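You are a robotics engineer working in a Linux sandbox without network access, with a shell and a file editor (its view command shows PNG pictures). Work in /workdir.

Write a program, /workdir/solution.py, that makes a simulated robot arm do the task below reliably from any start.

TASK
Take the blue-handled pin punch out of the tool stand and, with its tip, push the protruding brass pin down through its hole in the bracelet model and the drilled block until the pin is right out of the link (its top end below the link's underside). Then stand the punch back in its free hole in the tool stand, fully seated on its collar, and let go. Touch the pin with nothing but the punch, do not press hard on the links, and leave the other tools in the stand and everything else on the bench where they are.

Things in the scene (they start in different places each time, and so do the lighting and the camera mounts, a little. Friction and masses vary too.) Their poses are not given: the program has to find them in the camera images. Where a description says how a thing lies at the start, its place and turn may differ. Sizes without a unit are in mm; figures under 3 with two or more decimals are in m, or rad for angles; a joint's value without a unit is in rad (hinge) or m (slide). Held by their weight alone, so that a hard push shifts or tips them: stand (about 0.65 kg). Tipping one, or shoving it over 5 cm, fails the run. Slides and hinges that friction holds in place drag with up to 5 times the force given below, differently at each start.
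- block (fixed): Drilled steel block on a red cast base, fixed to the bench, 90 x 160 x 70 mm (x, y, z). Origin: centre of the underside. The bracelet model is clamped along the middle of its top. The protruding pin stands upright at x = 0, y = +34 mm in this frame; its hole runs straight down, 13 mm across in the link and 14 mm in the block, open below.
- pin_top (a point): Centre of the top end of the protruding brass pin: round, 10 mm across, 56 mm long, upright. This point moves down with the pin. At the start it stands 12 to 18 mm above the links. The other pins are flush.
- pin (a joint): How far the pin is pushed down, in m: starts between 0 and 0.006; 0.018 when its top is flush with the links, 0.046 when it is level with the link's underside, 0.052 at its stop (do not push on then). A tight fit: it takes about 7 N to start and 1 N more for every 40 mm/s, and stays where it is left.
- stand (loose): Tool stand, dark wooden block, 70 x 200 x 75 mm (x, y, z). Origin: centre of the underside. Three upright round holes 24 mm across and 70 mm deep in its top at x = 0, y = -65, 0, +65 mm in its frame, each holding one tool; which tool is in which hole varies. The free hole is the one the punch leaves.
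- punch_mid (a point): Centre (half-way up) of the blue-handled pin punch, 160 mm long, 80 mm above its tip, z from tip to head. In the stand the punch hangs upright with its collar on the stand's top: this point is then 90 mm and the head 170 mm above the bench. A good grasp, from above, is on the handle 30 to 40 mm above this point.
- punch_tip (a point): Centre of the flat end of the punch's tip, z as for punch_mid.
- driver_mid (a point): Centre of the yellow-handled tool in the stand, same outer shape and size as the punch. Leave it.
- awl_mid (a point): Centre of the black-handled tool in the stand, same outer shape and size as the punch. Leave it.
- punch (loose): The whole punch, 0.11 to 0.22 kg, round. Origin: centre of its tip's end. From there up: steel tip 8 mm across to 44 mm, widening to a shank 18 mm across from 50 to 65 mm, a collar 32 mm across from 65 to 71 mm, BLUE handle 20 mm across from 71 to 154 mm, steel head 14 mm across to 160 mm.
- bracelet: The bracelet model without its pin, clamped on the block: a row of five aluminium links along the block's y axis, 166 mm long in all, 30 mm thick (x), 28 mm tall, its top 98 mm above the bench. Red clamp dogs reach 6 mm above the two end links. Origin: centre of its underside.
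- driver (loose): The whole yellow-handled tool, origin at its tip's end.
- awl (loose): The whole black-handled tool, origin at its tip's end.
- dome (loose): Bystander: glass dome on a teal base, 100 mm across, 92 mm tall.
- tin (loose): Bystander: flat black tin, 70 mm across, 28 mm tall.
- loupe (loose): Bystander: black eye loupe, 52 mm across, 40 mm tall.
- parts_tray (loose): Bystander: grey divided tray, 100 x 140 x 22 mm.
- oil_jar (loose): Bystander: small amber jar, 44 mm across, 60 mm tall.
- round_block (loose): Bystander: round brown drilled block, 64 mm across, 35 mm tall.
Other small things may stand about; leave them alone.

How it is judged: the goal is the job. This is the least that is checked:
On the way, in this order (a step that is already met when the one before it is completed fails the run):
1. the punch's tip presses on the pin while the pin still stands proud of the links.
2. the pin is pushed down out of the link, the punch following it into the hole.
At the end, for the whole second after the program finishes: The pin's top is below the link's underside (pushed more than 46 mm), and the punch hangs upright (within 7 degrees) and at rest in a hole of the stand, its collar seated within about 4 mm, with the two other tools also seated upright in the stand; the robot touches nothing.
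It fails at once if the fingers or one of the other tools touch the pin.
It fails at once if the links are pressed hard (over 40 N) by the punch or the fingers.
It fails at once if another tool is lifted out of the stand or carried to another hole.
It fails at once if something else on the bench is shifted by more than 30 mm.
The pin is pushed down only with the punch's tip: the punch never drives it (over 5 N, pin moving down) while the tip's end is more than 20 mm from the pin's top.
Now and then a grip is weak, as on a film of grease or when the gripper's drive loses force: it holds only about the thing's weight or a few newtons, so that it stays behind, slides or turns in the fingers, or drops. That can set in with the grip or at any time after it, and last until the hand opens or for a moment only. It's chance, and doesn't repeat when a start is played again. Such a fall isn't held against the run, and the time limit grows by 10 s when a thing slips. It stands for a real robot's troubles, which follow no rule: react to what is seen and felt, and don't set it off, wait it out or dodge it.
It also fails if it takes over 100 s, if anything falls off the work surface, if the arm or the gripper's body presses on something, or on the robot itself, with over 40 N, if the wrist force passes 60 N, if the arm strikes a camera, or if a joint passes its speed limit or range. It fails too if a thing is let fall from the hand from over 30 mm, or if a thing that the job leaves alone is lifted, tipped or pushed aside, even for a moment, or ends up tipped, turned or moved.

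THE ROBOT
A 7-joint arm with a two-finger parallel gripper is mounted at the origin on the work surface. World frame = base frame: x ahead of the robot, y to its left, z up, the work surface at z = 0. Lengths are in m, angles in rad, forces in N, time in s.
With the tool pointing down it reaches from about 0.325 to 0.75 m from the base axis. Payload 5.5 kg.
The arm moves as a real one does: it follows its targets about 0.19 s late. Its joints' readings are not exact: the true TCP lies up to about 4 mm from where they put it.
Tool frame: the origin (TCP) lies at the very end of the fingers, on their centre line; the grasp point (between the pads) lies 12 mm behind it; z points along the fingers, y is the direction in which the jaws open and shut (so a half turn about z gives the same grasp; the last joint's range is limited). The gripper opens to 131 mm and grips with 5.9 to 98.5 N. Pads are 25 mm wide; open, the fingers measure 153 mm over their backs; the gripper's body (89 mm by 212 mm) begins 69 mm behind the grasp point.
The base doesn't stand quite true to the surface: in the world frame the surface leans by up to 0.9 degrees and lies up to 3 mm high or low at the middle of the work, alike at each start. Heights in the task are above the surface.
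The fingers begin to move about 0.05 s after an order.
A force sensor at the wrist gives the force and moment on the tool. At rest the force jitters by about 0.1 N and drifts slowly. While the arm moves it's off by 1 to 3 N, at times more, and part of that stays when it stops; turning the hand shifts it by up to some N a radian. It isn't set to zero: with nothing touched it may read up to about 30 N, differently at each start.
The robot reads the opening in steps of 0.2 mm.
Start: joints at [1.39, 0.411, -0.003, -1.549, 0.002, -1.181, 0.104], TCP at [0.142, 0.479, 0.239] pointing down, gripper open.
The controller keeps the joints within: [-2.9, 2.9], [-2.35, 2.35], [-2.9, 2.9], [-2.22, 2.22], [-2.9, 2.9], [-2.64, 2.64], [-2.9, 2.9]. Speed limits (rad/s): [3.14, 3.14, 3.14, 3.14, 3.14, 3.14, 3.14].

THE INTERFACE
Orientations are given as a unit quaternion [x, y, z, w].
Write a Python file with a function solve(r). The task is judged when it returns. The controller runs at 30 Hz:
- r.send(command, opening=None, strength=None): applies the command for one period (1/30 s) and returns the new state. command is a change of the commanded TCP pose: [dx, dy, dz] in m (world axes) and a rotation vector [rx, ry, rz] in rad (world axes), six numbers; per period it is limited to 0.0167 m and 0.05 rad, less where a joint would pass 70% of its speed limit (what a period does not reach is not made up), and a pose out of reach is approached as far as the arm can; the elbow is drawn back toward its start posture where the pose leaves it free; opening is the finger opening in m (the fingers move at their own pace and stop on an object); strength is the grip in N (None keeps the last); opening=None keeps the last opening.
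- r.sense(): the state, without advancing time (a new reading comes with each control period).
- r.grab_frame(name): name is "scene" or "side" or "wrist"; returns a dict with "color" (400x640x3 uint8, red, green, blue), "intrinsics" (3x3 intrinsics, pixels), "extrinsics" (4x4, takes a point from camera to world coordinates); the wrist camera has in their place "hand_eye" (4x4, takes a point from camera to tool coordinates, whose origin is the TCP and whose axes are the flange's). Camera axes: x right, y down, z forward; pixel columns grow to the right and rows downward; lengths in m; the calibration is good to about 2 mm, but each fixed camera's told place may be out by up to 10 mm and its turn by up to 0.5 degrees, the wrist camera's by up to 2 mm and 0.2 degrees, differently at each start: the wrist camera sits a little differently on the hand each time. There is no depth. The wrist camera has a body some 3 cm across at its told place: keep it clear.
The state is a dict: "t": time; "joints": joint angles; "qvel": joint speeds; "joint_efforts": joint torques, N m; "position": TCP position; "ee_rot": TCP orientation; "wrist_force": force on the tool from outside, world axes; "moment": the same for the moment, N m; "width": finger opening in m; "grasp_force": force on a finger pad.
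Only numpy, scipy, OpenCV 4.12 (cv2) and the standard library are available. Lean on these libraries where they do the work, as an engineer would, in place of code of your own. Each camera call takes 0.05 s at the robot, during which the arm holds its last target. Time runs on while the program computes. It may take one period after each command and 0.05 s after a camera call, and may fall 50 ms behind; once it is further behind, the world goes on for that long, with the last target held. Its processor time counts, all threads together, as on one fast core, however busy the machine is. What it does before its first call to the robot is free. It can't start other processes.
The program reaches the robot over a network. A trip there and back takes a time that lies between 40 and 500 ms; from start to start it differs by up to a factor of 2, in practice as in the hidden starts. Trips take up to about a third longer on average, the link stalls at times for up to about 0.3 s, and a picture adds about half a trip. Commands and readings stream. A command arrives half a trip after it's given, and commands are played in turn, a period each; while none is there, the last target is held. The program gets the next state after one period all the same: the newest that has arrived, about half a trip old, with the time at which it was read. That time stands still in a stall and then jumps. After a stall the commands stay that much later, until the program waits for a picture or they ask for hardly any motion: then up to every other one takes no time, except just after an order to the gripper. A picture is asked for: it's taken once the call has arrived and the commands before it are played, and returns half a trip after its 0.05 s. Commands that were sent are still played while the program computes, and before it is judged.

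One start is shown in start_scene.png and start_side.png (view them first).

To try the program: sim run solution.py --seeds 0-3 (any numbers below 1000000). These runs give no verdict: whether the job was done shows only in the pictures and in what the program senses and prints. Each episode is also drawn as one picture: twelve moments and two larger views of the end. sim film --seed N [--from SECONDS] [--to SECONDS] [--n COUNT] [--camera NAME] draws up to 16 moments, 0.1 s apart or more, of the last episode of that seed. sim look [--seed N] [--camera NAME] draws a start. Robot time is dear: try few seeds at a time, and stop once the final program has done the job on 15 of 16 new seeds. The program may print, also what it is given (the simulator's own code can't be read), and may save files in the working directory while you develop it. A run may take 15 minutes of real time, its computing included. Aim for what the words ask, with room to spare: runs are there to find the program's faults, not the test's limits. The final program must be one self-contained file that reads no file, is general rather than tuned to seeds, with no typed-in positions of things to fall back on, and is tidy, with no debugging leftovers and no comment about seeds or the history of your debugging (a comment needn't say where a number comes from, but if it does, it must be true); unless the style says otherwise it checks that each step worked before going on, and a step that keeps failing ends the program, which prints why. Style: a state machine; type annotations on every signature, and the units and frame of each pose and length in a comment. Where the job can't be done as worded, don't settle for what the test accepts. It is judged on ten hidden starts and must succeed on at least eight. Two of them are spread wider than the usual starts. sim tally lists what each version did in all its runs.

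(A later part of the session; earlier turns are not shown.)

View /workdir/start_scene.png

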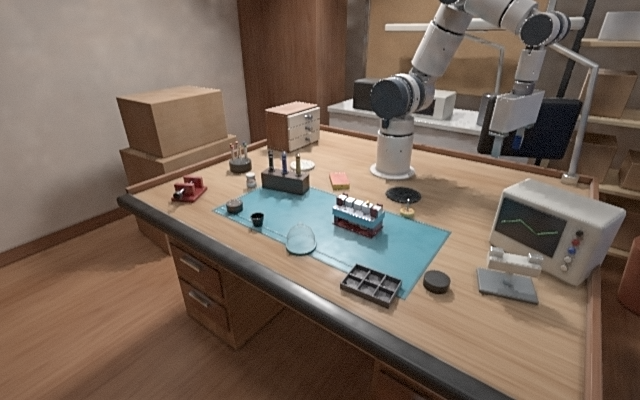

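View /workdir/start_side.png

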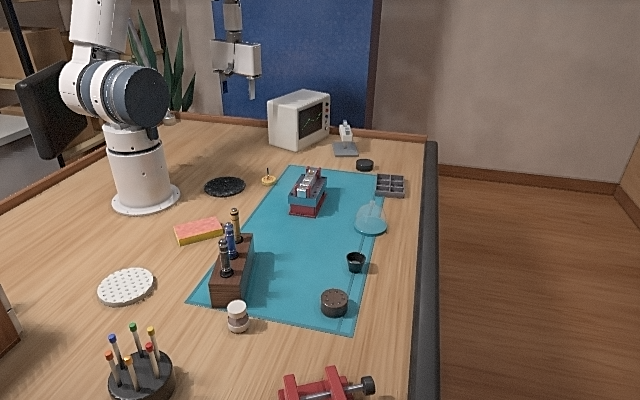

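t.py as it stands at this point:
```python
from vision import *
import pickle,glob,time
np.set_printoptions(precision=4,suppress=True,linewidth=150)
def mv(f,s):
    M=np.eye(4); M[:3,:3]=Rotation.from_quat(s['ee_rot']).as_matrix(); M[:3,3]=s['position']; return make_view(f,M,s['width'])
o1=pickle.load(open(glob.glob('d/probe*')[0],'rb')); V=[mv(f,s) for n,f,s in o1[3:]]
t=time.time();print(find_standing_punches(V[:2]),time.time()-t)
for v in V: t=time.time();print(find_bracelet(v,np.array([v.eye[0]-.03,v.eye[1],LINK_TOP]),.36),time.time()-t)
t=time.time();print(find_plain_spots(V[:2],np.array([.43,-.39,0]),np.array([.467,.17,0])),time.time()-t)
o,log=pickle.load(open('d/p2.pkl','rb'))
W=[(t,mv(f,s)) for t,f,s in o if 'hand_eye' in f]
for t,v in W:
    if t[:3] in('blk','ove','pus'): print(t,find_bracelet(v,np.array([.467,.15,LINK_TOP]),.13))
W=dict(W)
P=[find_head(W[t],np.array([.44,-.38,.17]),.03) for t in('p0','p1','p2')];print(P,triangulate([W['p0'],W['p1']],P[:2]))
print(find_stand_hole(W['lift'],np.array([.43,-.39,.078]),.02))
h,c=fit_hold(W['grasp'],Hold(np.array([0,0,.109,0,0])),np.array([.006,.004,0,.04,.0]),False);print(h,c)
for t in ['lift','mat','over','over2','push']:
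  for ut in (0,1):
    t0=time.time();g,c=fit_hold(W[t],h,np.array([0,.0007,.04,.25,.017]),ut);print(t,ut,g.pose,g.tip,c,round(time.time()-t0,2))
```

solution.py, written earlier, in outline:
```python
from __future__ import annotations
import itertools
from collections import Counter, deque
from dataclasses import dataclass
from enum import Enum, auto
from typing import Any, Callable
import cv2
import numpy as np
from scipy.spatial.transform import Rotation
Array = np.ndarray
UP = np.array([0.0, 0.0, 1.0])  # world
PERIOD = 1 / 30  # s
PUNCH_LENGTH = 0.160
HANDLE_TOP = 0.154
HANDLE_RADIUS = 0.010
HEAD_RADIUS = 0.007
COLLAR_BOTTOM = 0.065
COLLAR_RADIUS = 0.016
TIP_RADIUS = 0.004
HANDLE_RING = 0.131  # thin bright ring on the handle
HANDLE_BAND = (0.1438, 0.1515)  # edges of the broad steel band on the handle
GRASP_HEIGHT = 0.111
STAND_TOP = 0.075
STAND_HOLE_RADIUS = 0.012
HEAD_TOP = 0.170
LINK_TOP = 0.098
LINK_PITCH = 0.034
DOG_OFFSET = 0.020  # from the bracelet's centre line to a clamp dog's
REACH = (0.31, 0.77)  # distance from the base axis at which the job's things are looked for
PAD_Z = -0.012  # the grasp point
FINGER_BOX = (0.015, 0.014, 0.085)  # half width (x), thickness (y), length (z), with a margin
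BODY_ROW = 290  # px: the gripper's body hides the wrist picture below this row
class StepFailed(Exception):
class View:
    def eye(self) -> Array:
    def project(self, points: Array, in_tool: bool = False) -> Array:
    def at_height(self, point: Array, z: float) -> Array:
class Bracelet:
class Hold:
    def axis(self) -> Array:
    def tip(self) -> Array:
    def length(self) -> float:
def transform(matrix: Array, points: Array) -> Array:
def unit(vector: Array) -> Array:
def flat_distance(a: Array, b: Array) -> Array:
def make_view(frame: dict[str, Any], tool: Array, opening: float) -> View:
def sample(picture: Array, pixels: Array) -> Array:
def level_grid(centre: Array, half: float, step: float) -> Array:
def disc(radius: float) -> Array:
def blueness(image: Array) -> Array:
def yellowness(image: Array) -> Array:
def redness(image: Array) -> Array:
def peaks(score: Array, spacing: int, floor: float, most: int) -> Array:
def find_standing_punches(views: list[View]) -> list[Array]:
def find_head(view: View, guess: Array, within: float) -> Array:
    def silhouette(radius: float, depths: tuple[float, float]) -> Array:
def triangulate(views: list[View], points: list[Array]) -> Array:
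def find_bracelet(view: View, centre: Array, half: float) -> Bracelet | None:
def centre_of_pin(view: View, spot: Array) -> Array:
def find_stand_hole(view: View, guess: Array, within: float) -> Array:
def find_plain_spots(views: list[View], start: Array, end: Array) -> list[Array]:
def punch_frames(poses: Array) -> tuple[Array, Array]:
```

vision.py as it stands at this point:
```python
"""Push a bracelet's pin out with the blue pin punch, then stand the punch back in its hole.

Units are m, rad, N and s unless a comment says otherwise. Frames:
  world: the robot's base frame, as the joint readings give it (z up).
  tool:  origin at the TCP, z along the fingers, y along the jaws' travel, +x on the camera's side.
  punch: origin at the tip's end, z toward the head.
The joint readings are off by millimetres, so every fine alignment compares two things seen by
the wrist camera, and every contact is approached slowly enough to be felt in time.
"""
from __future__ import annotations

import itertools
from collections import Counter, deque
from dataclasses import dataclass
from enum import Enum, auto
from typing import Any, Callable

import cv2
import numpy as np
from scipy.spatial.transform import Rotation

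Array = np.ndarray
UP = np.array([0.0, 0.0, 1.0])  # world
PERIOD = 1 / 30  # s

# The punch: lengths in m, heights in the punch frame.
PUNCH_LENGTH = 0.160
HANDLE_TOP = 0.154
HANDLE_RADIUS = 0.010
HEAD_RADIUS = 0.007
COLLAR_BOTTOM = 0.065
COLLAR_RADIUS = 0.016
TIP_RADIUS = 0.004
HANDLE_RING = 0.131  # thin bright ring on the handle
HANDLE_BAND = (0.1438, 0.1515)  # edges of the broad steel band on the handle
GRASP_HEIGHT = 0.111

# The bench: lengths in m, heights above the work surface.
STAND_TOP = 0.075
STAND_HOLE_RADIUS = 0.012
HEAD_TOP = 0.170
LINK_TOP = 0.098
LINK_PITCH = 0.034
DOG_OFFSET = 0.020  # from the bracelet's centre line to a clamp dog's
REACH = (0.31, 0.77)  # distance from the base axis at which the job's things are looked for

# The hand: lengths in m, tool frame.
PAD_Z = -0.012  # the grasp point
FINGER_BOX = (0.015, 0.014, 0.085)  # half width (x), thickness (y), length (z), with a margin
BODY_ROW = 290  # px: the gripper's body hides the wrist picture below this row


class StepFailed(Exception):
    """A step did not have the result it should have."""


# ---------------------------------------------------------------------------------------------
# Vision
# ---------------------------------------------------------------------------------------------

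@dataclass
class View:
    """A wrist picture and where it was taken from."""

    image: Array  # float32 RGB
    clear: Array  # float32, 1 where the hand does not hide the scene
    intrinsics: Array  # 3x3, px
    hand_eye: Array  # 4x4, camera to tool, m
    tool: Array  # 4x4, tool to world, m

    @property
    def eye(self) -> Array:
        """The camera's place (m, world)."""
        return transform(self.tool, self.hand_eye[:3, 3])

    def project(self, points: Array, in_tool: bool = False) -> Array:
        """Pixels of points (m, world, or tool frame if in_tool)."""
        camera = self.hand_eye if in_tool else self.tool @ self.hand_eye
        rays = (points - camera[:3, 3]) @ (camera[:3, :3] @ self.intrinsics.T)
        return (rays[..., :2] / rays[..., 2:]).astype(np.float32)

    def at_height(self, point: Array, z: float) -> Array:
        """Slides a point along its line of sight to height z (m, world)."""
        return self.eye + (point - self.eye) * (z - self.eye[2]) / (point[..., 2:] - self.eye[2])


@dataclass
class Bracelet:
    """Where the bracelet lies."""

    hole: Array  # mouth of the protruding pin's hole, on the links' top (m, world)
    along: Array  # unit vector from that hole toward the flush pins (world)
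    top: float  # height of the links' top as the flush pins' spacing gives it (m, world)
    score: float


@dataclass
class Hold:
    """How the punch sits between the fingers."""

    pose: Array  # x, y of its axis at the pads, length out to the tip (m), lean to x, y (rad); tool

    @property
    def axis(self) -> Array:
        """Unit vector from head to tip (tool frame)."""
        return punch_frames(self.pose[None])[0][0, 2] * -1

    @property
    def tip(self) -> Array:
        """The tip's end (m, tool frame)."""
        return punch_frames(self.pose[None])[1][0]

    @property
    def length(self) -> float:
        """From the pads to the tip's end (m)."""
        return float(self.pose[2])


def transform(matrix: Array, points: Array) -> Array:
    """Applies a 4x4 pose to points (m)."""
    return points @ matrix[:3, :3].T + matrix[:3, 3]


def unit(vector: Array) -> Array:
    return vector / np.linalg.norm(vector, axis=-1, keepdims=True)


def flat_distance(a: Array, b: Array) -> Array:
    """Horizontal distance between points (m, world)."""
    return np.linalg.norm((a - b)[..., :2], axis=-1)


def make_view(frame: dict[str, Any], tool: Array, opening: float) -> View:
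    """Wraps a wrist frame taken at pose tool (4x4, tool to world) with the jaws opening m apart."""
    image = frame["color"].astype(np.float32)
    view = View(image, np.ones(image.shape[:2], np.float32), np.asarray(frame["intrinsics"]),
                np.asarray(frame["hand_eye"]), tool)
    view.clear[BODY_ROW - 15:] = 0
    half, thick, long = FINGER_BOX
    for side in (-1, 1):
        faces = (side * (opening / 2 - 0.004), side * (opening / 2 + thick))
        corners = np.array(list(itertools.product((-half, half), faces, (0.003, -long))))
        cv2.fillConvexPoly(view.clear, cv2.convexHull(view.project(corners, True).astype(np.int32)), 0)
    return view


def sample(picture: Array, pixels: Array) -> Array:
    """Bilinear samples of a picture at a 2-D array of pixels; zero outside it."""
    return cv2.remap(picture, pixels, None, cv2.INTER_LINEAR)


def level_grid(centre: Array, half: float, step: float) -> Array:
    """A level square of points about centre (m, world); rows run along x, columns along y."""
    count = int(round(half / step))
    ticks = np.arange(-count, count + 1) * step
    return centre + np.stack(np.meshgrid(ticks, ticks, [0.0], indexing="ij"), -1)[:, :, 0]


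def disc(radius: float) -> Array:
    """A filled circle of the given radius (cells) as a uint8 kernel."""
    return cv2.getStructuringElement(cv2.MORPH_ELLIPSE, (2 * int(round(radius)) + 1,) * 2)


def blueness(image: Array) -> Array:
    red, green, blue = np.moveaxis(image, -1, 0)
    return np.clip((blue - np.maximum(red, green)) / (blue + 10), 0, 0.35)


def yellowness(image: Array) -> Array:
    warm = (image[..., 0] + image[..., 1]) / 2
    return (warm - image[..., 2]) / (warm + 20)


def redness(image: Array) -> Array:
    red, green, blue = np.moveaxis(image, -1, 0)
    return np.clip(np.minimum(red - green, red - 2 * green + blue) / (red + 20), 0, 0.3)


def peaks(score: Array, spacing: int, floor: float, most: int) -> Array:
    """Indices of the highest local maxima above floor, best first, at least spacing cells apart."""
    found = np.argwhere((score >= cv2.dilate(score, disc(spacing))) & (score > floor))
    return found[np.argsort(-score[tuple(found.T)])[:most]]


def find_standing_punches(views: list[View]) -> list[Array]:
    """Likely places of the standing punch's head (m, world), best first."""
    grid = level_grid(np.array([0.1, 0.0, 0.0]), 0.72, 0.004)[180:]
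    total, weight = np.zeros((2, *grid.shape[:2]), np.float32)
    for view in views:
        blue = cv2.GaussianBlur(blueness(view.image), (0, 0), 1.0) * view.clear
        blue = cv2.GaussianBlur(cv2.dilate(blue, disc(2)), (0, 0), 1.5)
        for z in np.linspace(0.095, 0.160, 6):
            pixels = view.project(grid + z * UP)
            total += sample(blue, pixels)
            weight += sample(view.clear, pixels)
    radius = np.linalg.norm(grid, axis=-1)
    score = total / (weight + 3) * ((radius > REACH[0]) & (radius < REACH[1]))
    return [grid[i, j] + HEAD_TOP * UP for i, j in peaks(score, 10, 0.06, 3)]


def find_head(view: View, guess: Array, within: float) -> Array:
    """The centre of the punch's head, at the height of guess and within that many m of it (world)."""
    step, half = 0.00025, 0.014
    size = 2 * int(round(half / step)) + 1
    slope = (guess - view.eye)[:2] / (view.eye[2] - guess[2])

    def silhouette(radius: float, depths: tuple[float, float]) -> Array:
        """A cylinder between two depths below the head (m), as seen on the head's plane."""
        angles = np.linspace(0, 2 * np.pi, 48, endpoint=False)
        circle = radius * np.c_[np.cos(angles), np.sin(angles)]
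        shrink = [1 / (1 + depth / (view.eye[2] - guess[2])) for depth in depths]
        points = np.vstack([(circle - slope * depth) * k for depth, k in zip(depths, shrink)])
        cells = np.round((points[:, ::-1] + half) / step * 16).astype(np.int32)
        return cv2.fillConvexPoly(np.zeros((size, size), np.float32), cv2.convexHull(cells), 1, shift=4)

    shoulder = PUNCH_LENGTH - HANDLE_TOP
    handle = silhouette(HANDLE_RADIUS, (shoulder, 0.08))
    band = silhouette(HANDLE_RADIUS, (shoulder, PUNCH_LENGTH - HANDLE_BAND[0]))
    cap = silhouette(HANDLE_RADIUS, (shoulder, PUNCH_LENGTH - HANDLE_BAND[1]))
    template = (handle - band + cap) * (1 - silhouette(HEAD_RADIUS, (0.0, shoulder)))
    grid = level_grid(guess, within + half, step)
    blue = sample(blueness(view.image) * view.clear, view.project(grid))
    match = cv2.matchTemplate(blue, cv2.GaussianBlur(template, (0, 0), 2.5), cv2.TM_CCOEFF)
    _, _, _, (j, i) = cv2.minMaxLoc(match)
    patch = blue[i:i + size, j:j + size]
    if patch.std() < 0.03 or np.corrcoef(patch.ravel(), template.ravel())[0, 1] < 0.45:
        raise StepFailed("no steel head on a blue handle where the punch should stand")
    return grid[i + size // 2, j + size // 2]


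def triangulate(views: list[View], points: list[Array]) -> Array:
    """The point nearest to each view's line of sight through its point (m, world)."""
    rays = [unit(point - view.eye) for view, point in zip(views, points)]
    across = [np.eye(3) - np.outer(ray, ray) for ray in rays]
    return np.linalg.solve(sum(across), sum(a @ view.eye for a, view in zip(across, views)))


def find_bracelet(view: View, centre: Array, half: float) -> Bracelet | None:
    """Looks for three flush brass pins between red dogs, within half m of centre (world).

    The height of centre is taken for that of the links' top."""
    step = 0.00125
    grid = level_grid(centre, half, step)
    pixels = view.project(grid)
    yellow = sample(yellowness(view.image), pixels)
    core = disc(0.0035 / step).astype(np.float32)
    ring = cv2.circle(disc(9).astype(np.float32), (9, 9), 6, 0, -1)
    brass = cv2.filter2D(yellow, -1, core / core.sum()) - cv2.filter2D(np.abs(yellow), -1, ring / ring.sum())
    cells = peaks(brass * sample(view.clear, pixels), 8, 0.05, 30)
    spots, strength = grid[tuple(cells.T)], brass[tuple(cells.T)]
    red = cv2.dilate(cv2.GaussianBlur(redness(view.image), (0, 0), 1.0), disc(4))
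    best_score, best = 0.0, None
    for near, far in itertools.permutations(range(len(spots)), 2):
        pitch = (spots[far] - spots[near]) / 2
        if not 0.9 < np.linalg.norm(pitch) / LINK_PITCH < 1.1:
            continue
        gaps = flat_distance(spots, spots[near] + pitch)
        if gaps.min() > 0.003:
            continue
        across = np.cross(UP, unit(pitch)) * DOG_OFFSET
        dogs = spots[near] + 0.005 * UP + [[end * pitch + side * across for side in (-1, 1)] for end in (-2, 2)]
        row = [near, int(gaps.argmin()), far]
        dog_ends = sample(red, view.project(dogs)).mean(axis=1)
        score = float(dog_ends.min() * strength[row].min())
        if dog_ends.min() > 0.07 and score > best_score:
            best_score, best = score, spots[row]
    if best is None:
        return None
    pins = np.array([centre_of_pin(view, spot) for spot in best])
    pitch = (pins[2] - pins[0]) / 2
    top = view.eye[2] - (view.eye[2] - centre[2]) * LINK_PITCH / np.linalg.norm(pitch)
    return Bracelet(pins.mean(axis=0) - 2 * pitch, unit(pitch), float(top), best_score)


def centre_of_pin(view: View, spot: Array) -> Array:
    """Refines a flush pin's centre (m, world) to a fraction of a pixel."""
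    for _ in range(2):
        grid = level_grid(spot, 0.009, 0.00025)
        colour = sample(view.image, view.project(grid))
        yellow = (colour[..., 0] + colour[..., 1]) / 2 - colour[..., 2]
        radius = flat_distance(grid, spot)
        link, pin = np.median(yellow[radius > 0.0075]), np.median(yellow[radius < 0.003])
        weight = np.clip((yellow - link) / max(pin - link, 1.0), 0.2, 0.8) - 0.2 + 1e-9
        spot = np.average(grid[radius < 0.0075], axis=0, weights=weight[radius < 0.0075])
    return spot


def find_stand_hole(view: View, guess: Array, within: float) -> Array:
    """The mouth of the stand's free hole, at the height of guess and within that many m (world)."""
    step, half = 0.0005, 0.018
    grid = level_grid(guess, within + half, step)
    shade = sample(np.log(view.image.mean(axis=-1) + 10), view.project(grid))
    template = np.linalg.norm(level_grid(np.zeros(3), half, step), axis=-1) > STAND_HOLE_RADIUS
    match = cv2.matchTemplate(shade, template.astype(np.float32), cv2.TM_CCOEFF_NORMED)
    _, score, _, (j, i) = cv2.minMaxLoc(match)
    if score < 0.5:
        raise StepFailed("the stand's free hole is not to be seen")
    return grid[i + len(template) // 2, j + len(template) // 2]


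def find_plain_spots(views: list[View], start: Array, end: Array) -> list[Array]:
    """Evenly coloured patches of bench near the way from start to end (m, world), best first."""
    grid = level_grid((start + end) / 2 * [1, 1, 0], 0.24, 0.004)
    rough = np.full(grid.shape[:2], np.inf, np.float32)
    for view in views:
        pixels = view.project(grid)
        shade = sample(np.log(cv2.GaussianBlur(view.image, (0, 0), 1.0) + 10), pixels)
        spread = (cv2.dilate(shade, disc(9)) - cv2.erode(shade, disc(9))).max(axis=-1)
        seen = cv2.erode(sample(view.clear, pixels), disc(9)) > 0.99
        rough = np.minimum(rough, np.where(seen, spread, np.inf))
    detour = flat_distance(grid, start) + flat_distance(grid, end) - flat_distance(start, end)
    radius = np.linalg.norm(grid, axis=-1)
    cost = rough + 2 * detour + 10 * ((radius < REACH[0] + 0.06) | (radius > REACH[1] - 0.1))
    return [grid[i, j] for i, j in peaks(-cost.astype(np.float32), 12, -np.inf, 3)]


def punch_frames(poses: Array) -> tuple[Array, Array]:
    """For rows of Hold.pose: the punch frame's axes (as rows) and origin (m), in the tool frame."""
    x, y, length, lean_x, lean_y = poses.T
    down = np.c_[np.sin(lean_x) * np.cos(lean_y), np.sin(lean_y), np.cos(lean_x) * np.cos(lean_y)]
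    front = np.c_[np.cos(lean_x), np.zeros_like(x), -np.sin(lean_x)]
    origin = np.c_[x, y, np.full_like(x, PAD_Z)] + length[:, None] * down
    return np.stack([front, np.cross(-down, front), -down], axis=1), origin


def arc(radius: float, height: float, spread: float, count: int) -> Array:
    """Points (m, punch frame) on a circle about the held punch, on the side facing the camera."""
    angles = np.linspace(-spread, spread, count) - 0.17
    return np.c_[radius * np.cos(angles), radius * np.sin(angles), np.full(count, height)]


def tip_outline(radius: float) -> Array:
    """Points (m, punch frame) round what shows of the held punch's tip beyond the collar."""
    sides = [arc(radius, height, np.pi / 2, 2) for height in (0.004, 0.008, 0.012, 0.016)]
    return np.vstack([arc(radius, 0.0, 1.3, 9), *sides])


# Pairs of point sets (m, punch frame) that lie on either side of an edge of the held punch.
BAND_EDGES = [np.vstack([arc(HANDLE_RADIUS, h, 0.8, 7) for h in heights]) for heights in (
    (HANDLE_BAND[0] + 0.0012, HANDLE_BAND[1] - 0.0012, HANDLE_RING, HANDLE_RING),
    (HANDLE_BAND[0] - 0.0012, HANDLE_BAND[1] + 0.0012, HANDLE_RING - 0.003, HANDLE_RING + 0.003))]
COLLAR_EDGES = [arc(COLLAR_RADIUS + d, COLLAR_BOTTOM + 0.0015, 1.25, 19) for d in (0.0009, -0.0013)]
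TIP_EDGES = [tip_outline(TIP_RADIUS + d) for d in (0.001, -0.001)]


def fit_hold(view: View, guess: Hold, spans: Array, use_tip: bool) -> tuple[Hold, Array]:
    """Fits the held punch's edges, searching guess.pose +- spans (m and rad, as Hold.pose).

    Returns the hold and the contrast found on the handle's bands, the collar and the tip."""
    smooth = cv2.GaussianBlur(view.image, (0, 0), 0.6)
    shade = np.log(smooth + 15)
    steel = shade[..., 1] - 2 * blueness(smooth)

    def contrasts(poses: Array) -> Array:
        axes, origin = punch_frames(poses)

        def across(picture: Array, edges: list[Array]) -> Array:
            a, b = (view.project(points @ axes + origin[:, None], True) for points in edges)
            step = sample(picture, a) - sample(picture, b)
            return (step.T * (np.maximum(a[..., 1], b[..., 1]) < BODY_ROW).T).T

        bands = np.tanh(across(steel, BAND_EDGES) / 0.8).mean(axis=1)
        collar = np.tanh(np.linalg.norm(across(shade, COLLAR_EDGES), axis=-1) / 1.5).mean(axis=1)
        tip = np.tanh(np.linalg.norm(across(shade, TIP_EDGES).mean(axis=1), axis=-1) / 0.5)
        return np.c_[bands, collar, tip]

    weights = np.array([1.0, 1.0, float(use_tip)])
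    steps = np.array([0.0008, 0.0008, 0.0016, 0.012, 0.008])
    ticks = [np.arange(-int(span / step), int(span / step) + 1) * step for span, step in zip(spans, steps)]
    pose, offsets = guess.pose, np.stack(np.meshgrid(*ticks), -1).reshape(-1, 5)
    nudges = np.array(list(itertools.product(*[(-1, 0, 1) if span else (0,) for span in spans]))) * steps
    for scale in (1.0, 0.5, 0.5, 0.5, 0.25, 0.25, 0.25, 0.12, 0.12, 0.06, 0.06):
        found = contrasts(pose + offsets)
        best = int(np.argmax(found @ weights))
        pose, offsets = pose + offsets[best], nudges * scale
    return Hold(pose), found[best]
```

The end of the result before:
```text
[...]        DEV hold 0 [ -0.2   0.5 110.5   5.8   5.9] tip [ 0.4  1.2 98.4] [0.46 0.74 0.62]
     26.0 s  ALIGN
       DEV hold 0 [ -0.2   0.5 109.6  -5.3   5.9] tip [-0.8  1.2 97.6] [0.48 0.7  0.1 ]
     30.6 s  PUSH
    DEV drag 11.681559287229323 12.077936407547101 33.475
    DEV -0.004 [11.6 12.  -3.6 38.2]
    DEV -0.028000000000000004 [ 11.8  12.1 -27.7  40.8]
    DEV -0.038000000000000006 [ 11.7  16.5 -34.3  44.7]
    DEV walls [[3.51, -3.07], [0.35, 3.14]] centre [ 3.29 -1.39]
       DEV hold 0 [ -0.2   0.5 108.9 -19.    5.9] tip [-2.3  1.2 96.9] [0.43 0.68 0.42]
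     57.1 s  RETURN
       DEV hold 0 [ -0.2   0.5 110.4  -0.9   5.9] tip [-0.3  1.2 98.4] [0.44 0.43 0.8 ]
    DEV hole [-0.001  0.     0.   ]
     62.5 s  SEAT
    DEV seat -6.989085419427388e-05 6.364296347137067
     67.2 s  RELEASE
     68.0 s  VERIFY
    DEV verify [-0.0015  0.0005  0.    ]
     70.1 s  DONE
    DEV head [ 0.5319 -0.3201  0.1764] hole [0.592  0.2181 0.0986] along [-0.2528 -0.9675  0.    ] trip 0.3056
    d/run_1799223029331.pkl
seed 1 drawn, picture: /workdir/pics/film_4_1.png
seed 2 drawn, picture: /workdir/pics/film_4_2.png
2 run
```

```bash
cd /workdir; cat > lib.py <<'E'
from solution import *
import pickle,glob,time,sys
np.set_printoptions(precision=4,suppress=True,linewidth=170)
def mv(f,s):
    M=np.eye(4); M[:3,:3]=Rotation.from_quat(s['ee_rot']).as_matrix(); M[:3,3]=s['position']; return make_view(f,M,s['width'])
def load(n):
    fr,log=pickle.load(open(glob.glob(f'd/run_*{n}.pkl')[0],'rb'))
    return [(s['t'],mv(f,s),s) for n,f,s in fr if n=='wrist'],log
def tile(I,n):
    I=list(I)
    while len(I)%n: I.append(I[0]*0)
    cv2.imwrite('m.png',np.vstack([np.hstack(I[i:i+n]) for i in range(0,len(I),n)]))
def crop(v,t,box=(175,298,270,332),Z=5):
    im=cv2.resize(v.image[box[0]:box[1],box[2]:box[3],::-1],None,fx=Z,fy=Z,interpolation=cv2.INTER_CUBIC).clip(0,255)
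    im=(255*(im/255.)**.7).astype(np.uint8); cv2.putText(im,str(t),(5,20),0,.6,(0,255,255),2); return im
E
python3 -c "
from lib import *
I=[]
for n in ('027794','029331'):
    V,log=load(n); I+=[crop(v,round(t,1)) for t,v,s in V if .015<s['width']<.025][:6]
tile(I,6)
V,log=load('029331')
for c,k,s in log[::8]:
    if 30<s['t']<57: print(round(s['t'],1),s['position']*1000,s['wrist_force'].round(1),s['moment'].round(2))
"
```

View /workdir/m.png

```text
30.6 [593.1704 219.4432 221.7676] [ -0.7  -4.2 -16.7] [ 0.24 -0.11  0.01]
30.9 [593.1837 219.432  221.7827] [ -0.6  -4.2 -16.8] [ 0.23 -0.13  0.02]
31.2 [593.1837 219.4176 221.7859] [ -0.5  -4.1 -16.8] [ 0.22 -0.13  0.01]
31.4 [592.7404 219.563  221.8292] [ -0.4  -4.1 -16.8] [ 0.22 -0.12  0.01]
31.7 [593.1137 219.6007 220.2612] [ -0.3  -4.1 -16.6] [ 0.21 -0.11  0.03]
32.0 [592.4084 219.3865 216.029 ] [ -0.8  -4.  -17. ] [ 0.23 -0.11  0.02]
32.2 [592.5069 219.3487 214.5215] [ -1.5  -4.1 -11.1] [0.25 0.26 0.03]
32.5 [592.6933 219.3194 212.9921] [-3.2 -4.1 -4.6] [ 0.23  0.69 -0.  ]
32.7 [592.7163 219.3074 210.0925] [-2.9 -4.  -4.8] [0.2  0.69 0.02]
33.0 [592.7429 219.2931 206.8391] [-2.9 -4.1 -4.7] [0.19 0.68 0.02]
33.3 [592.7658 219.2841 203.9631] [-2.8 -4.2 -4.9] [0.18 0.65 0.02]
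33.6 [592.7659 219.2805 202.4195] [-2.8 -4.1 -5.2] [0.19 0.6  0.01]
33.8 [592.7254 219.2787 202.277 ] [-2.4 -3.9 -5. ] [0.23 0.54 0.02]
34.1 [592.7963 219.2805 201.8529] [-2.6 -4.3 -4.9] [0.14 0.67 0.02]
34.4 [592.7739 219.2808 201.2644] [-2.6 -4.3 -5.1] [0.18 0.61 0.01]
34.6 [592.8138 219.276  200.8513] [-2.8 -4.2 -5.1] [0.19 0.67 0.01]
34.9 [592.7855 219.2784 200.2738] [-2.7 -4.3 -5.2] [0.18 0.6  0.02]
35.2 [592.7899 219.2736 199.7294] [-2.8 -4.4 -5.2] [0.18 0.63 0.01]
35.4 [592.792  219.274  199.2806] [-2.5 -4.3 -5.1] [0.19 0.61 0.02]
35.7 [592.7963 219.2707 198.7218] [-2.2 -4.2 -5. ] [0.19 0.62 0.01]
35.9 [592.8018 219.2704 198.264 ] [-2.3 -4.2 -5.1] [0.18 0.61 0.01]
36.2 [592.8045 219.2677 197.7101] [-2.4 -4.1 -5.1] [0.17 0.6  0.02]
36.5 [592.8088 219.2643 197.2031] [-2.6 -4.2 -5.1] [0.18 0.61 0.02]
36.8 [592.8117 219.2629 196.6247] [-2.5 -4.4 -4.9] [0.16 0.61 0.02]
37.0 [592.8158 219.2589 196.1474] [-2.5 -4.3 -4.9] [0.15 0.6  0.  ]
37.3 [592.8216 219.2584 195.6063] [-2.3 -4.1 -4.9] [0.15 0.58 0.02]
37.5 [592.8256 219.2553 195.1085] [-2.5 -4.1 -4.8] [0.15 0.59 0.01]
37.8 [592.8282 219.2528 194.5803] [-2.3 -4.2 -4.8] [ 0.16  0.61 -0.  ]
38.1 [592.8367 219.2512 194.2524] [-2.5 -4.4 -4.9] [0.15 0.61 0.02]
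38.4 [592.831  219.2532 193.8921] [-2.3 -4.2 -4.9] [0.15 0.58 0.01]
38.6 [592.8802 219.2531 193.7816] [-2.7 -4.3 -4.7] [0.1  0.68 0.02]
38.9 [592.8699 219.2438 191.2372] [-2.7 -4.1 -4.7] [0.14 0.61 0.  ]
39.2 [592.8961 219.2297 188.1669] [-2.6 -4.2 -5. ] [0.14 0.6  0.02]
39.4 [592.9209 219.2168 185.0799] [-2.3 -4.3 -4.8] [0.12 0.59 0.  ]
39.7 [592.9473 219.201  182.2185] [-2.5 -4.6 -5. ] [0.11 0.55 0.  ]
40.0 [592.9758 219.186  179.0453] [-2.7 -4.3 -4.5] [0.09 0.56 0.  ]
40.2 [593.0029 219.1756 175.9392] [-2.3 -4.7 -4.7] [0.08 0.54 0.01]
40.5 [593.0199 219.1651 173.1082] [-2.8 -4.6 -4.9] [0.07 0.52 0.02]
40.8 [593.0309 219.1559 170.367 ] [-2.2 -4.1 -5. ] [0.07 0.46 0.04]
41.0 [593.0449 219.1503 169.8582] [-2.3 -4.3 -5.2] [ 0.06  0.47 -0.  ]
41.3 [593.0669 219.1516 169.7662] [-2.4 -4.5 -5.1] [0.03 0.55 0.03]
41.5 [593.0515 219.1508 168.9535] [-2.  -4.8 -5.1] [ 0.07  0.49 -0.01]
41.8 [593.0679 219.1478 168.6698] [-2.3 -4.6 -5.3] [0.09 0.52 0.02]
42.1 [593.073  219.1453 167.9793] [-2.4 -4.3 -5.1] [0.1  0.52 0.03]
42.4 [593.089  219.1372 167.5691] [-2.4 -4.4 -4.9] [0.11 0.54 0.01]
42.6 [593.0551 219.1537 166.9384] [-2.2 -4.7 -4.9] [0.02 0.46 0.02]
42.9 [593.0884 219.1258 166.4773] [-2.1 -4.5 -4.9] [0.09 0.52 0.01]
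43.1 [593.1129 219.092  165.8715] [-2.4 -4.3 -4.7] [0.15 0.52 0.01]
43.4 [593.1397 219.0643 165.4082] [-2.3 -4.1 -5. ] [0.21 0.58 0.  ]
43.7 [593.1052 219.1306 164.7988] [-2.4 -4.2 -4.9] [0.1  0.51 0.01]
43.8 [593.1074 219.13   164.5976] [-2.2 -4.3 -4.9] [ 0.09  0.53 -0.01]
44.2 [593.1168 219.1261 163.8205] [-2.3 -4.5 -5.1] [ 0.11  0.52 -0.  ]
44.5 [593.1292 219.1159 163.5059] [-2.4 -4.7 -4. ] [0.05 0.56 0.  ]
44.7 [593.2896 219.0693 163.4451] [-3.4 -4.3  0. ] [0.1  0.84 0.01]
45.0 [593.4783 219.0102 163.396 ] [-3.9 -4.4  2.6] [0.1  1.01 0.03]
45.3 [593.5671 218.9754 163.377 ] [-4.  -4.3  3.6] [0.12 1.06 0.02]
45.5 [593.3027 218.942  163.395 ] [-2.1 -3.4  1.6] [0.45 0.41 0.03]
45.8 [593.1974 218.9141 163.4045] [-1.2 -3.   0.9] [0.6  0.16 0.02]
46.1 [593.1571 218.9078 163.4058] [-1.  -2.8  0.6] [0.65 0.04 0.03]
46.4 [593.1605 218.9276 163.4506] [-0.7 -3.1 -3.4] [ 0.58 -0.02  0.03]
46.6 [593.1703 218.9543 163.5057] [-0.5 -3.4 -8.3] [ 0.51 -0.07  0.01]
46.9 [593.1802 218.9922 163.5538] [  0.1  -3.3 -12.2] [ 0.5  -0.23  0.02]
47.2 [593.5847 218.1427 163.6399] [ -0.8  -4.3 -16.9] [ 0.2  -0.1   0.01]
47.4 [594.5502 218.8227 164.0193] [ -0.3  -4.4 -16.8] [ 0.22 -0.13  0.01]
47.7 [595.5004 218.588  164.2971] [ -0.4  -4.  -16.6] [ 0.24 -0.11  0.03]
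48.0 [595.902  218.4753 164.2866] [ -1.   -3.8 -16.6] [0.3  0.13 0.03]
48.2 [596.1398 218.4239 164.2085] [ -2.6  -3.4 -16.2] [0.42 0.66 0.01]
48.5 [596.4665 218.3484 164.1462] [ -4.6  -2.9 -15.9] [0.56 1.23 0.03]
48.8 [597.0575 218.1657 164.1721] [ -5.8  -2.6 -15.6] [0.67 1.63 0.  ]
49.0 [597.3671 218.0966 164.0908] [ -6.   -2.5 -15.3] [0.7  1.73 0.01]
49.3 [596.6726 218.0603 163.4791] [-2.3 -4.2 -4.7] [0.1  0.55 0.02]
49.5 [596.1577 218.2689 163.5054] [-0.5 -5.6 -6.7] [-0.29 -0.09  0.02]
49.8 [596.1279 218.2802 163.5054] [-0.4 -5.6 -6.6] [-0.31 -0.13  0.01]
50.1 [596.109  218.2902 163.5015] [-0.2 -5.7 -6.6] [-0.33 -0.14 -0.  ]
50.4 [596.1122 218.2914 163.505 ] [-0.4 -5.6 -6.7] [-0.32 -0.13  0.02]
50.6 [596.1112 218.2936 163.5048] [-0.2 -5.5 -6.6] [-0.33 -0.14  0.02]
50.9 [596.1351 218.1607 163.4928] [-0.3 -4.3 -5.9] [ 0.04 -0.09  0.01]
51.1 [596.0294 218.0866 163.5131] [-0.1 -3.9 -7.2] [ 0.22 -0.23  0.01]
51.4 [595.9613 218.0107 163.5194] [ 0.2 -3.3 -7.8] [ 0.41 -0.29  0.03]
51.7 [595.8842 217.9369 163.5228] [ 0.4 -2.7 -8.2] [ 0.61 -0.39  0.01]
51.9 [595.7727 217.7766 163.5239] [ 0.5 -2.3 -8.5] [ 0.75 -0.43  0.03]
52.2 [595.6144 217.488  163.526 ] [ 0.5 -2.3 -8.4] [ 0.68 -0.39  0.02]
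52.5 [595.5919 217.521  163.5295] [ 0.6 -2.6 -8.6] [ 0.63 -0.41  0.01]
52.8 [595.6054 217.615  163.5475] [  0.5  -3.3 -10.1] [ 0.4  -0.33  0.01]
53.0 [595.6354 217.6267 163.5587] [  0.3  -3.7 -11. ] [ 0.33 -0.3   0.02]
53.3 [593.4956 219.5947 163.5367] [  0.2  -4.8 -10.6] [-0.08 -0.43  0.01]
53.6 [592.7542 220.6151 163.5405] [  0.2  -4.6 -13. ] [ 0.01 -0.31  0.02]
53.8 [592.2149 221.1978 163.5846] [ -0.2  -4.1 -15.5] [ 0.17 -0.16  0.02]
54.1 [592.4948 221.607  164.0063] [ -0.3  -4.7 -16.9] [ 0.02 -0.14  0.03]
54.4 [592.9022 221.8535 164.5084] [ -0.2  -5.6 -17.2] [-0.26 -0.19  0.01]
54.6 [593.2204 222.0911 164.9424] [  0.2  -6.4 -17.2] [-0.55 -0.22  0.03]
54.9 [593.4459 222.2988 165.3114] [ -0.2  -7.4 -17.5] [-0.87 -0.24  0.02]
55.2 [593.5388 222.4647 165.64  ] [ -0.7  -8.6 -17.6] [-1.26 -0.08 -0.  ]
55.4 [593.1356 222.3949 164.7055] [  0.9  -7.6 -16. ] [-1.06 -0.52  0.01]
56.2 [591.737  220.4242 163.6054] [ -0.3  -4.  -16.1] [ 0.24 -0.13  0.01]
56.4 [591.8815 219.5165 163.9949] [ -0.5  -3.8 -17.1] [ 0.24 -0.11  0.02]
56.7 [590.8879 217.6143 169.422 ] [ -0.2  -4.1 -17.5] [ 0.3  -0.38  0.02]
57.0 [591.9943 217.4237 191.6354] [ -0.4  -4.2 -16.9] [ 0.22 -0.14  0.02]
```

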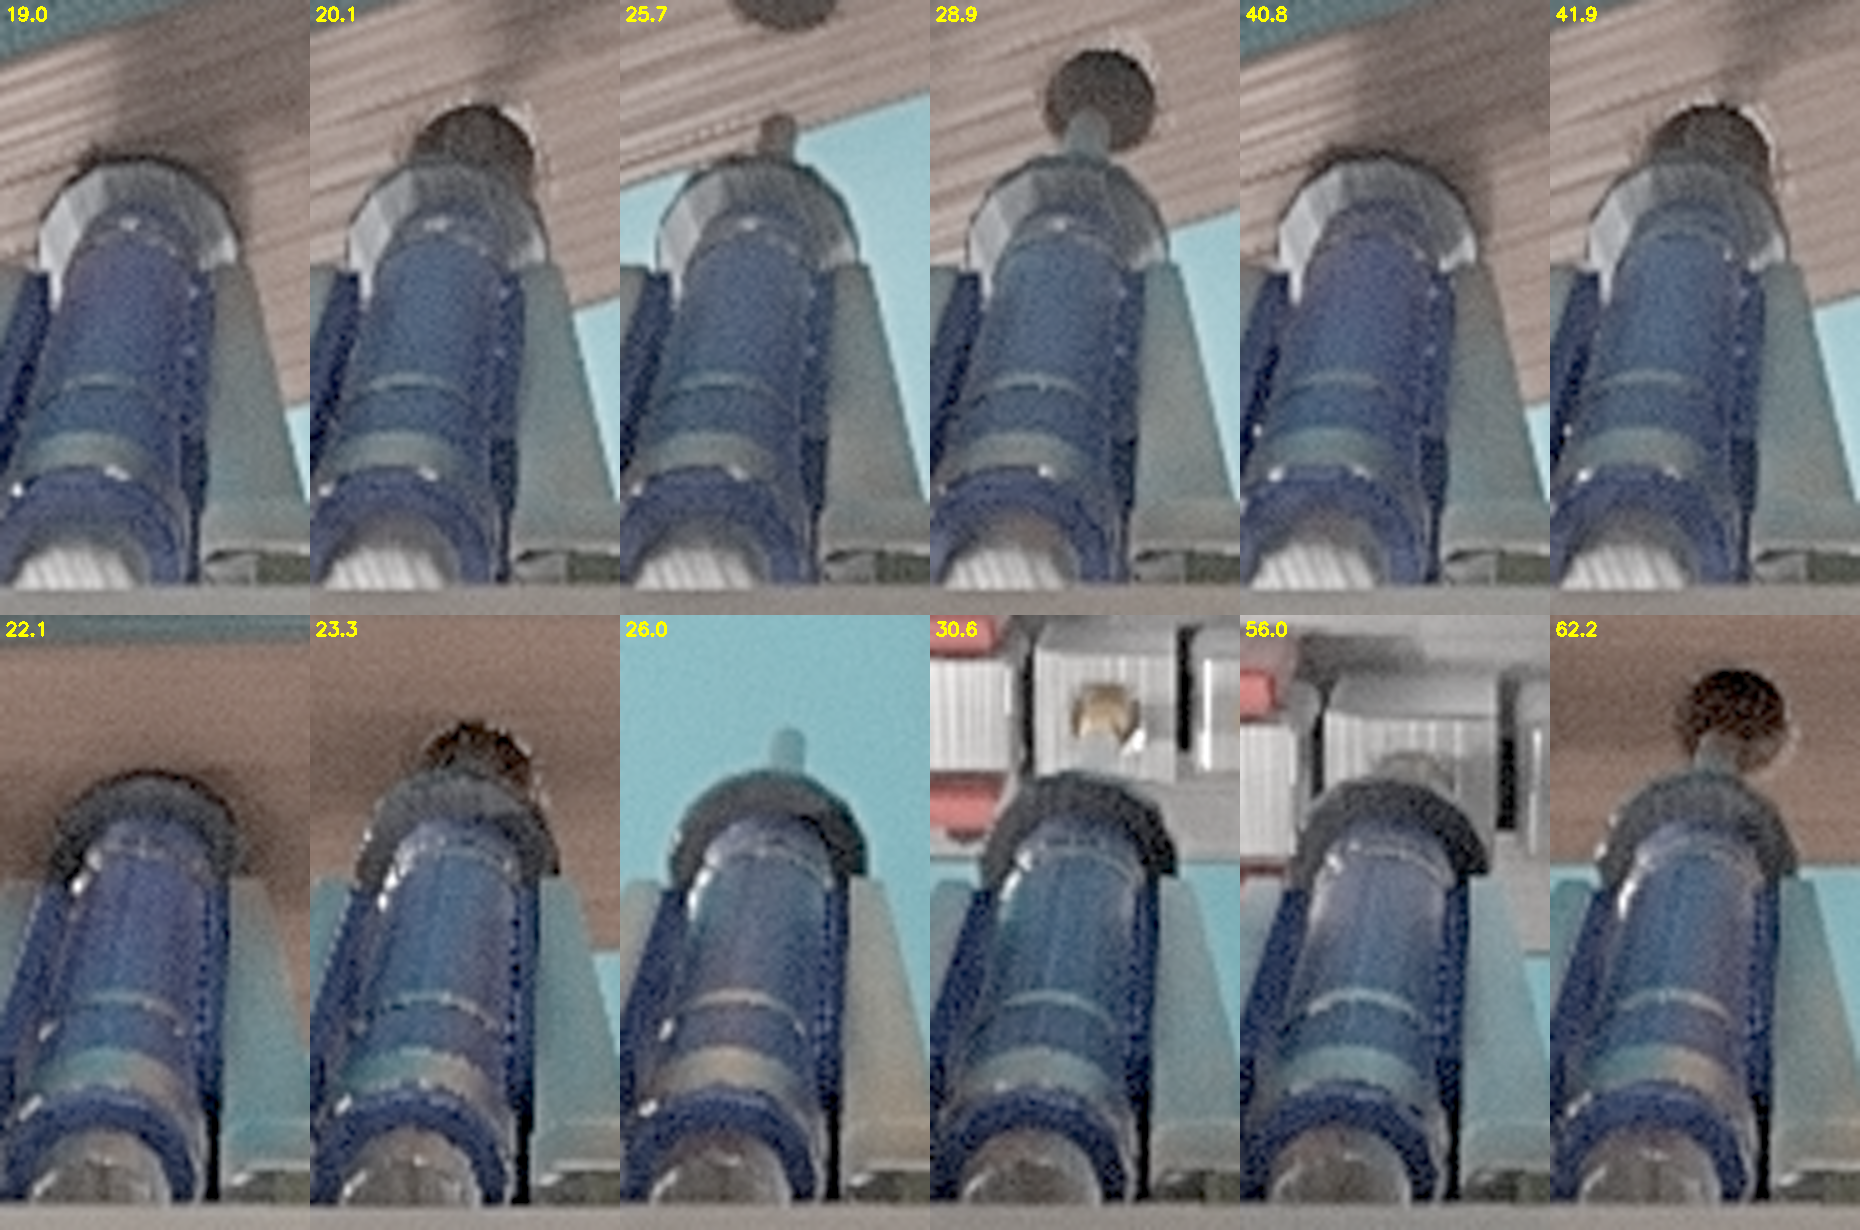

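```bash
cd /workdir; python3 - <<'E'
import re
s=open('vision.py').read()
a=s.index('@dataclass\nclass Hold'); b=s.index('def transform(')
s=s[:a]+'''@dataclass
class Hold:
    """How the punch sits between the fingers."""

    pose: Array  # x, y of its axis at the pads (m), pads to tip (m), lean of the tip to +x (rad); tool

    @property
    def tip(self) -> Array:
        """The tip's end (m, tool frame)."""
        return held_points(self.pose[None], np.zeros((1, 3)))[0, 0]

    @property
    def lean(self) -> float:
        return float(self.pose[3])


'''+s[b:]
a=s.index('def punch_frames')
s=s[:a]+'''def held_points(poses: Array, points: Array) -> Array:
    """Points of the punch (m, punch frame) in the tool frame, for each row of Hold.pose."""
    x, y, length, lean = poses.T[..., None].astype(np.float32)
    front, side, height = points.T.astype(np.float32)
    out = length - height
    return np.stack([x + out * np.sin(lean) + front * np.cos(lean), y + side,
                     PAD_Z + out * np.cos(lean) - front * np.sin(lean)], axis=-1)


def arc(radius: float, height: float, spread: float, count: int) -> Array:
    """Points (m, punch frame) on a circle about the held punch, on the side facing the camera."""
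    angles = np.linspace(-spread, spread, count) + 0.17
    return np.c_[radius * np.cos(angles), radius * np.sin(angles), np.full(count, height)]


def best_pose(score: Callable[[Array], Array], guess: Array, spans: Array, steps: Array) -> tuple[Array, float]:
    """Maximises a score of Hold.pose rows on a grid of guess +- spans, then on ever finer ones."""
    ticks = [np.arange(-int(span / step), int(span / step) + 1) * step for span, step in zip(spans, steps)]
    nudges = np.array(list(itertools.product(*[range(-2, 3) if span else (0,) for span in spans]))) * steps
    pose, offsets = guess, np.array(list(itertools.product(*ticks)))
    for scale in (0.5, 0.25, 0.12, 0.06, 0.0):
        scores = score(pose + offsets)
        pose, offsets = pose + offsets[np.argmax(scores)], nudges * scale
    return pose, float(scores.max())


def fit_tip(view: View, guess: Hold) -> Hold:
    """Corrects a hold by the outline of the tip, which shows just beyond the collar."""
    shade = np.log(cv2.GaussianBlur(view.image, (0, 0), 0.6) + 15)
    outlines = [np.vstack([arc(radius, 0.0, 1.3, 9), *(arc(radius, h, np.pi / 2, 2) for h in (0.004, 0.008, 0.012))])
                for radius in (TIP_RADIUS + 0.001, TIP_RADIUS - 0.001)]

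    def contrast(poses: Array) -> Array:
        outside, inside = (sample(shade, view.project(held_points(poses, o), True)) for o in outlines)
        step = outside - inside
        along = np.einsum("npc,nc->np", step, unit(step.mean(axis=1) + 1e-9))
        return np.tanh(along / 0.25).mean(axis=1)

    pose, score = best_pose(contrast, guess.pose, np.array([0, 0.004, 0, 0.06]), np.array([1, 0.0005, 1, 0.005]))
    print("   DEV tip", Hold(pose).tip * 1000, round(score, 2))
    if score < 0.3:
        raise StepFailed("the tip does not stand out from the bench")
    return Hold(pose)


class HandleTracker:
    """Follows the rings and bands of the held handle from the picture taken at the grasp."""

    SURFACE = np.vstack([arc(HANDLE_RADIUS, h, 0.6, 5) for h in np.arange(0.068, 0.157, 0.001)])  # m, punch

    def __init__(self, view: View, hold: Hold) -> None:
        self.first = hold.pose
        self.pattern = self.read(view, self.markings(view), hold.pose[None])[0]

    @staticmethod
    def markings(view: View) -> Array:
        """How steel-like each pixel is compared with those around it."""
        steel = np.log(view.image[..., 1] + 15) - 2 * blueness(view.image)
        detail = cv2.GaussianBlur(steel, (0, 0), 0.8) - cv2.GaussianBlur(steel, (0, 0), 3.5)
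        detail[BODY_ROW:] = 0
        return np.tanh(detail / 0.25)

    def read(self, view: View, markings: Array, poses: Array) -> Array:
        """The markings on the handle's surface for each pose, normalised for correlation."""
        values = sample(markings, view.project(held_points(poses, self.SURFACE), True))
        return unit(values - values.mean(axis=1, keepdims=True) + 1e-6)

    def movement(self, view: View) -> tuple[Array, float]:
        """The change of Hold.pose since the grasp, and how well the handle then matches (0 to 1)."""
        markings = self.markings(view)
        pose, match = best_pose(lambda poses: self.read(view, markings, poses) @ self.pattern, self.first,
                                np.array([0, 0, 0.045, 0.25]), np.array([1, 1, 0.0015, 0.03]))
        return pose - self.first, match
'''
s=s.replace('HANDLE_RING = 0.131  # thin bright ring on the handle\n','').replace('COLLAR_RADIUS = 0.016\n','')
open('vision.py','w').write(s)
E
cat > t.py <<'E'
from lib import *
import vision as vi
def go(V):
    h=vi.Hold(np.array([0,0,.111,0])); tr=vi.HandleTracker(V[0][1],h)
    for t,v in V[1:]:
        t0=time.time(); d,m=tr.movement(v); print(t,(d*1000).round(1),round(m,2),round(time.time()-t0,3),end=' ')
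        try: vi.fit_tip(v,vi.Hold(h.pose+d))
        except Exception: pass
for n in ('027794','029331'):
    V,log=load(n); go([(round(t,1),v) for t,v,s in V if .015<s['width']<.025]); print()
o,log=pickle.load(open('d/p2.pkl','rb'))
go([(t,mv(f,s)) for t,f,s in o if 'hand_eye' in f and s['width']<.03])
E
python3 t.py
```

```text
20.1 [0.  0.  0.4 3.9] 0.92 0.062    DEV tip [ 1.8654 -4.84   99.3594] 0.79
25.7 [0.  0.  0.3 3.6] 0.9 0.032    DEV tip [ 0.3672 -0.78   99.2694] 1.0
28.9 [0.  0.  0.3 3.9] 0.91 0.036    DEV tip [ 1.9975 -0.72   99.2671] 0.93
40.8 [0.  0.  0.7 0. ] 0.79 0.035    DEV tip [ 0.3461 -4.005  99.6595] 0.49
41.9 [0.  0.  1.1 3.9] 0.82 0.035    DEV tip [ -0.4373  -0.815  100.1241] 0.79
52.8 [ 0.   0.   0.5 -1.8] 0.8 0.041    DEV tip [-6.2619  1.215  99.304 ] 0.52
54.0 [0.  0.  0.8 3.6] 0.84 0.039    DEV tip [ 1.6203 -4.41   99.7383] 0.79
64.7 [ 0.   0.  -0.8 -9.3] 0.82 0.038    DEV tip [-7.3532  1.16   97.9143] 0.48
65.9 [ 0.   0.  -0.5  0. ] 0.81 0.038    DEV tip [-0.2432 -4.625  98.5347] 0.77

23.3 [ 0.   0.  -0.3 -3.6] 0.88 0.034    DEV tip [ 3.0281 -1.655  98.6886] 0.84
26.0 [ 0.   0.   0.2 -1.8] 0.88 0.033    DEV tip [-0.0278  1.31   99.195 ] 0.88
30.6 [ 0.   0.  -0.2 -3.6] 0.86 0.033    DEV tip [ 6.4184  1.81   98.634 ] 0.82
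56.0 [  0.    0.   -0.3 -15. ] 0.72 0.035    DEV tip [-3.4593 -0.995  98.6609] 0.77
62.2 [  0.    0.   -0.1 -13.2] 0.83 0.033    DEV tip [ 1.1699  1.28   98.8888] 0.99

lift [ 0.   0.   4.7 16.8] 0.83 0.036    DEV tip [ -4.3832   0.155  103.5969] 0.55
mat [ 0.   0.   4.5 15. ] 0.82 0.035    DEV tip [ -1.7324   0.345  103.487 ] 0.93
over [ 0.   0.   4.4 11.4] 0.71 0.037    DEV tip [  7.4445   0.375  103.1696] 0.82
over2 [0.  0.  4.2 9.3] 0.71 0.036    DEV tip [  4.4577  -1.56   103.1287] 0.78
push [0.  0.  4.1 5.7] 0.63 0.037    DEV tip [ -0.4202  -0.56   103.1242] 0.91
```

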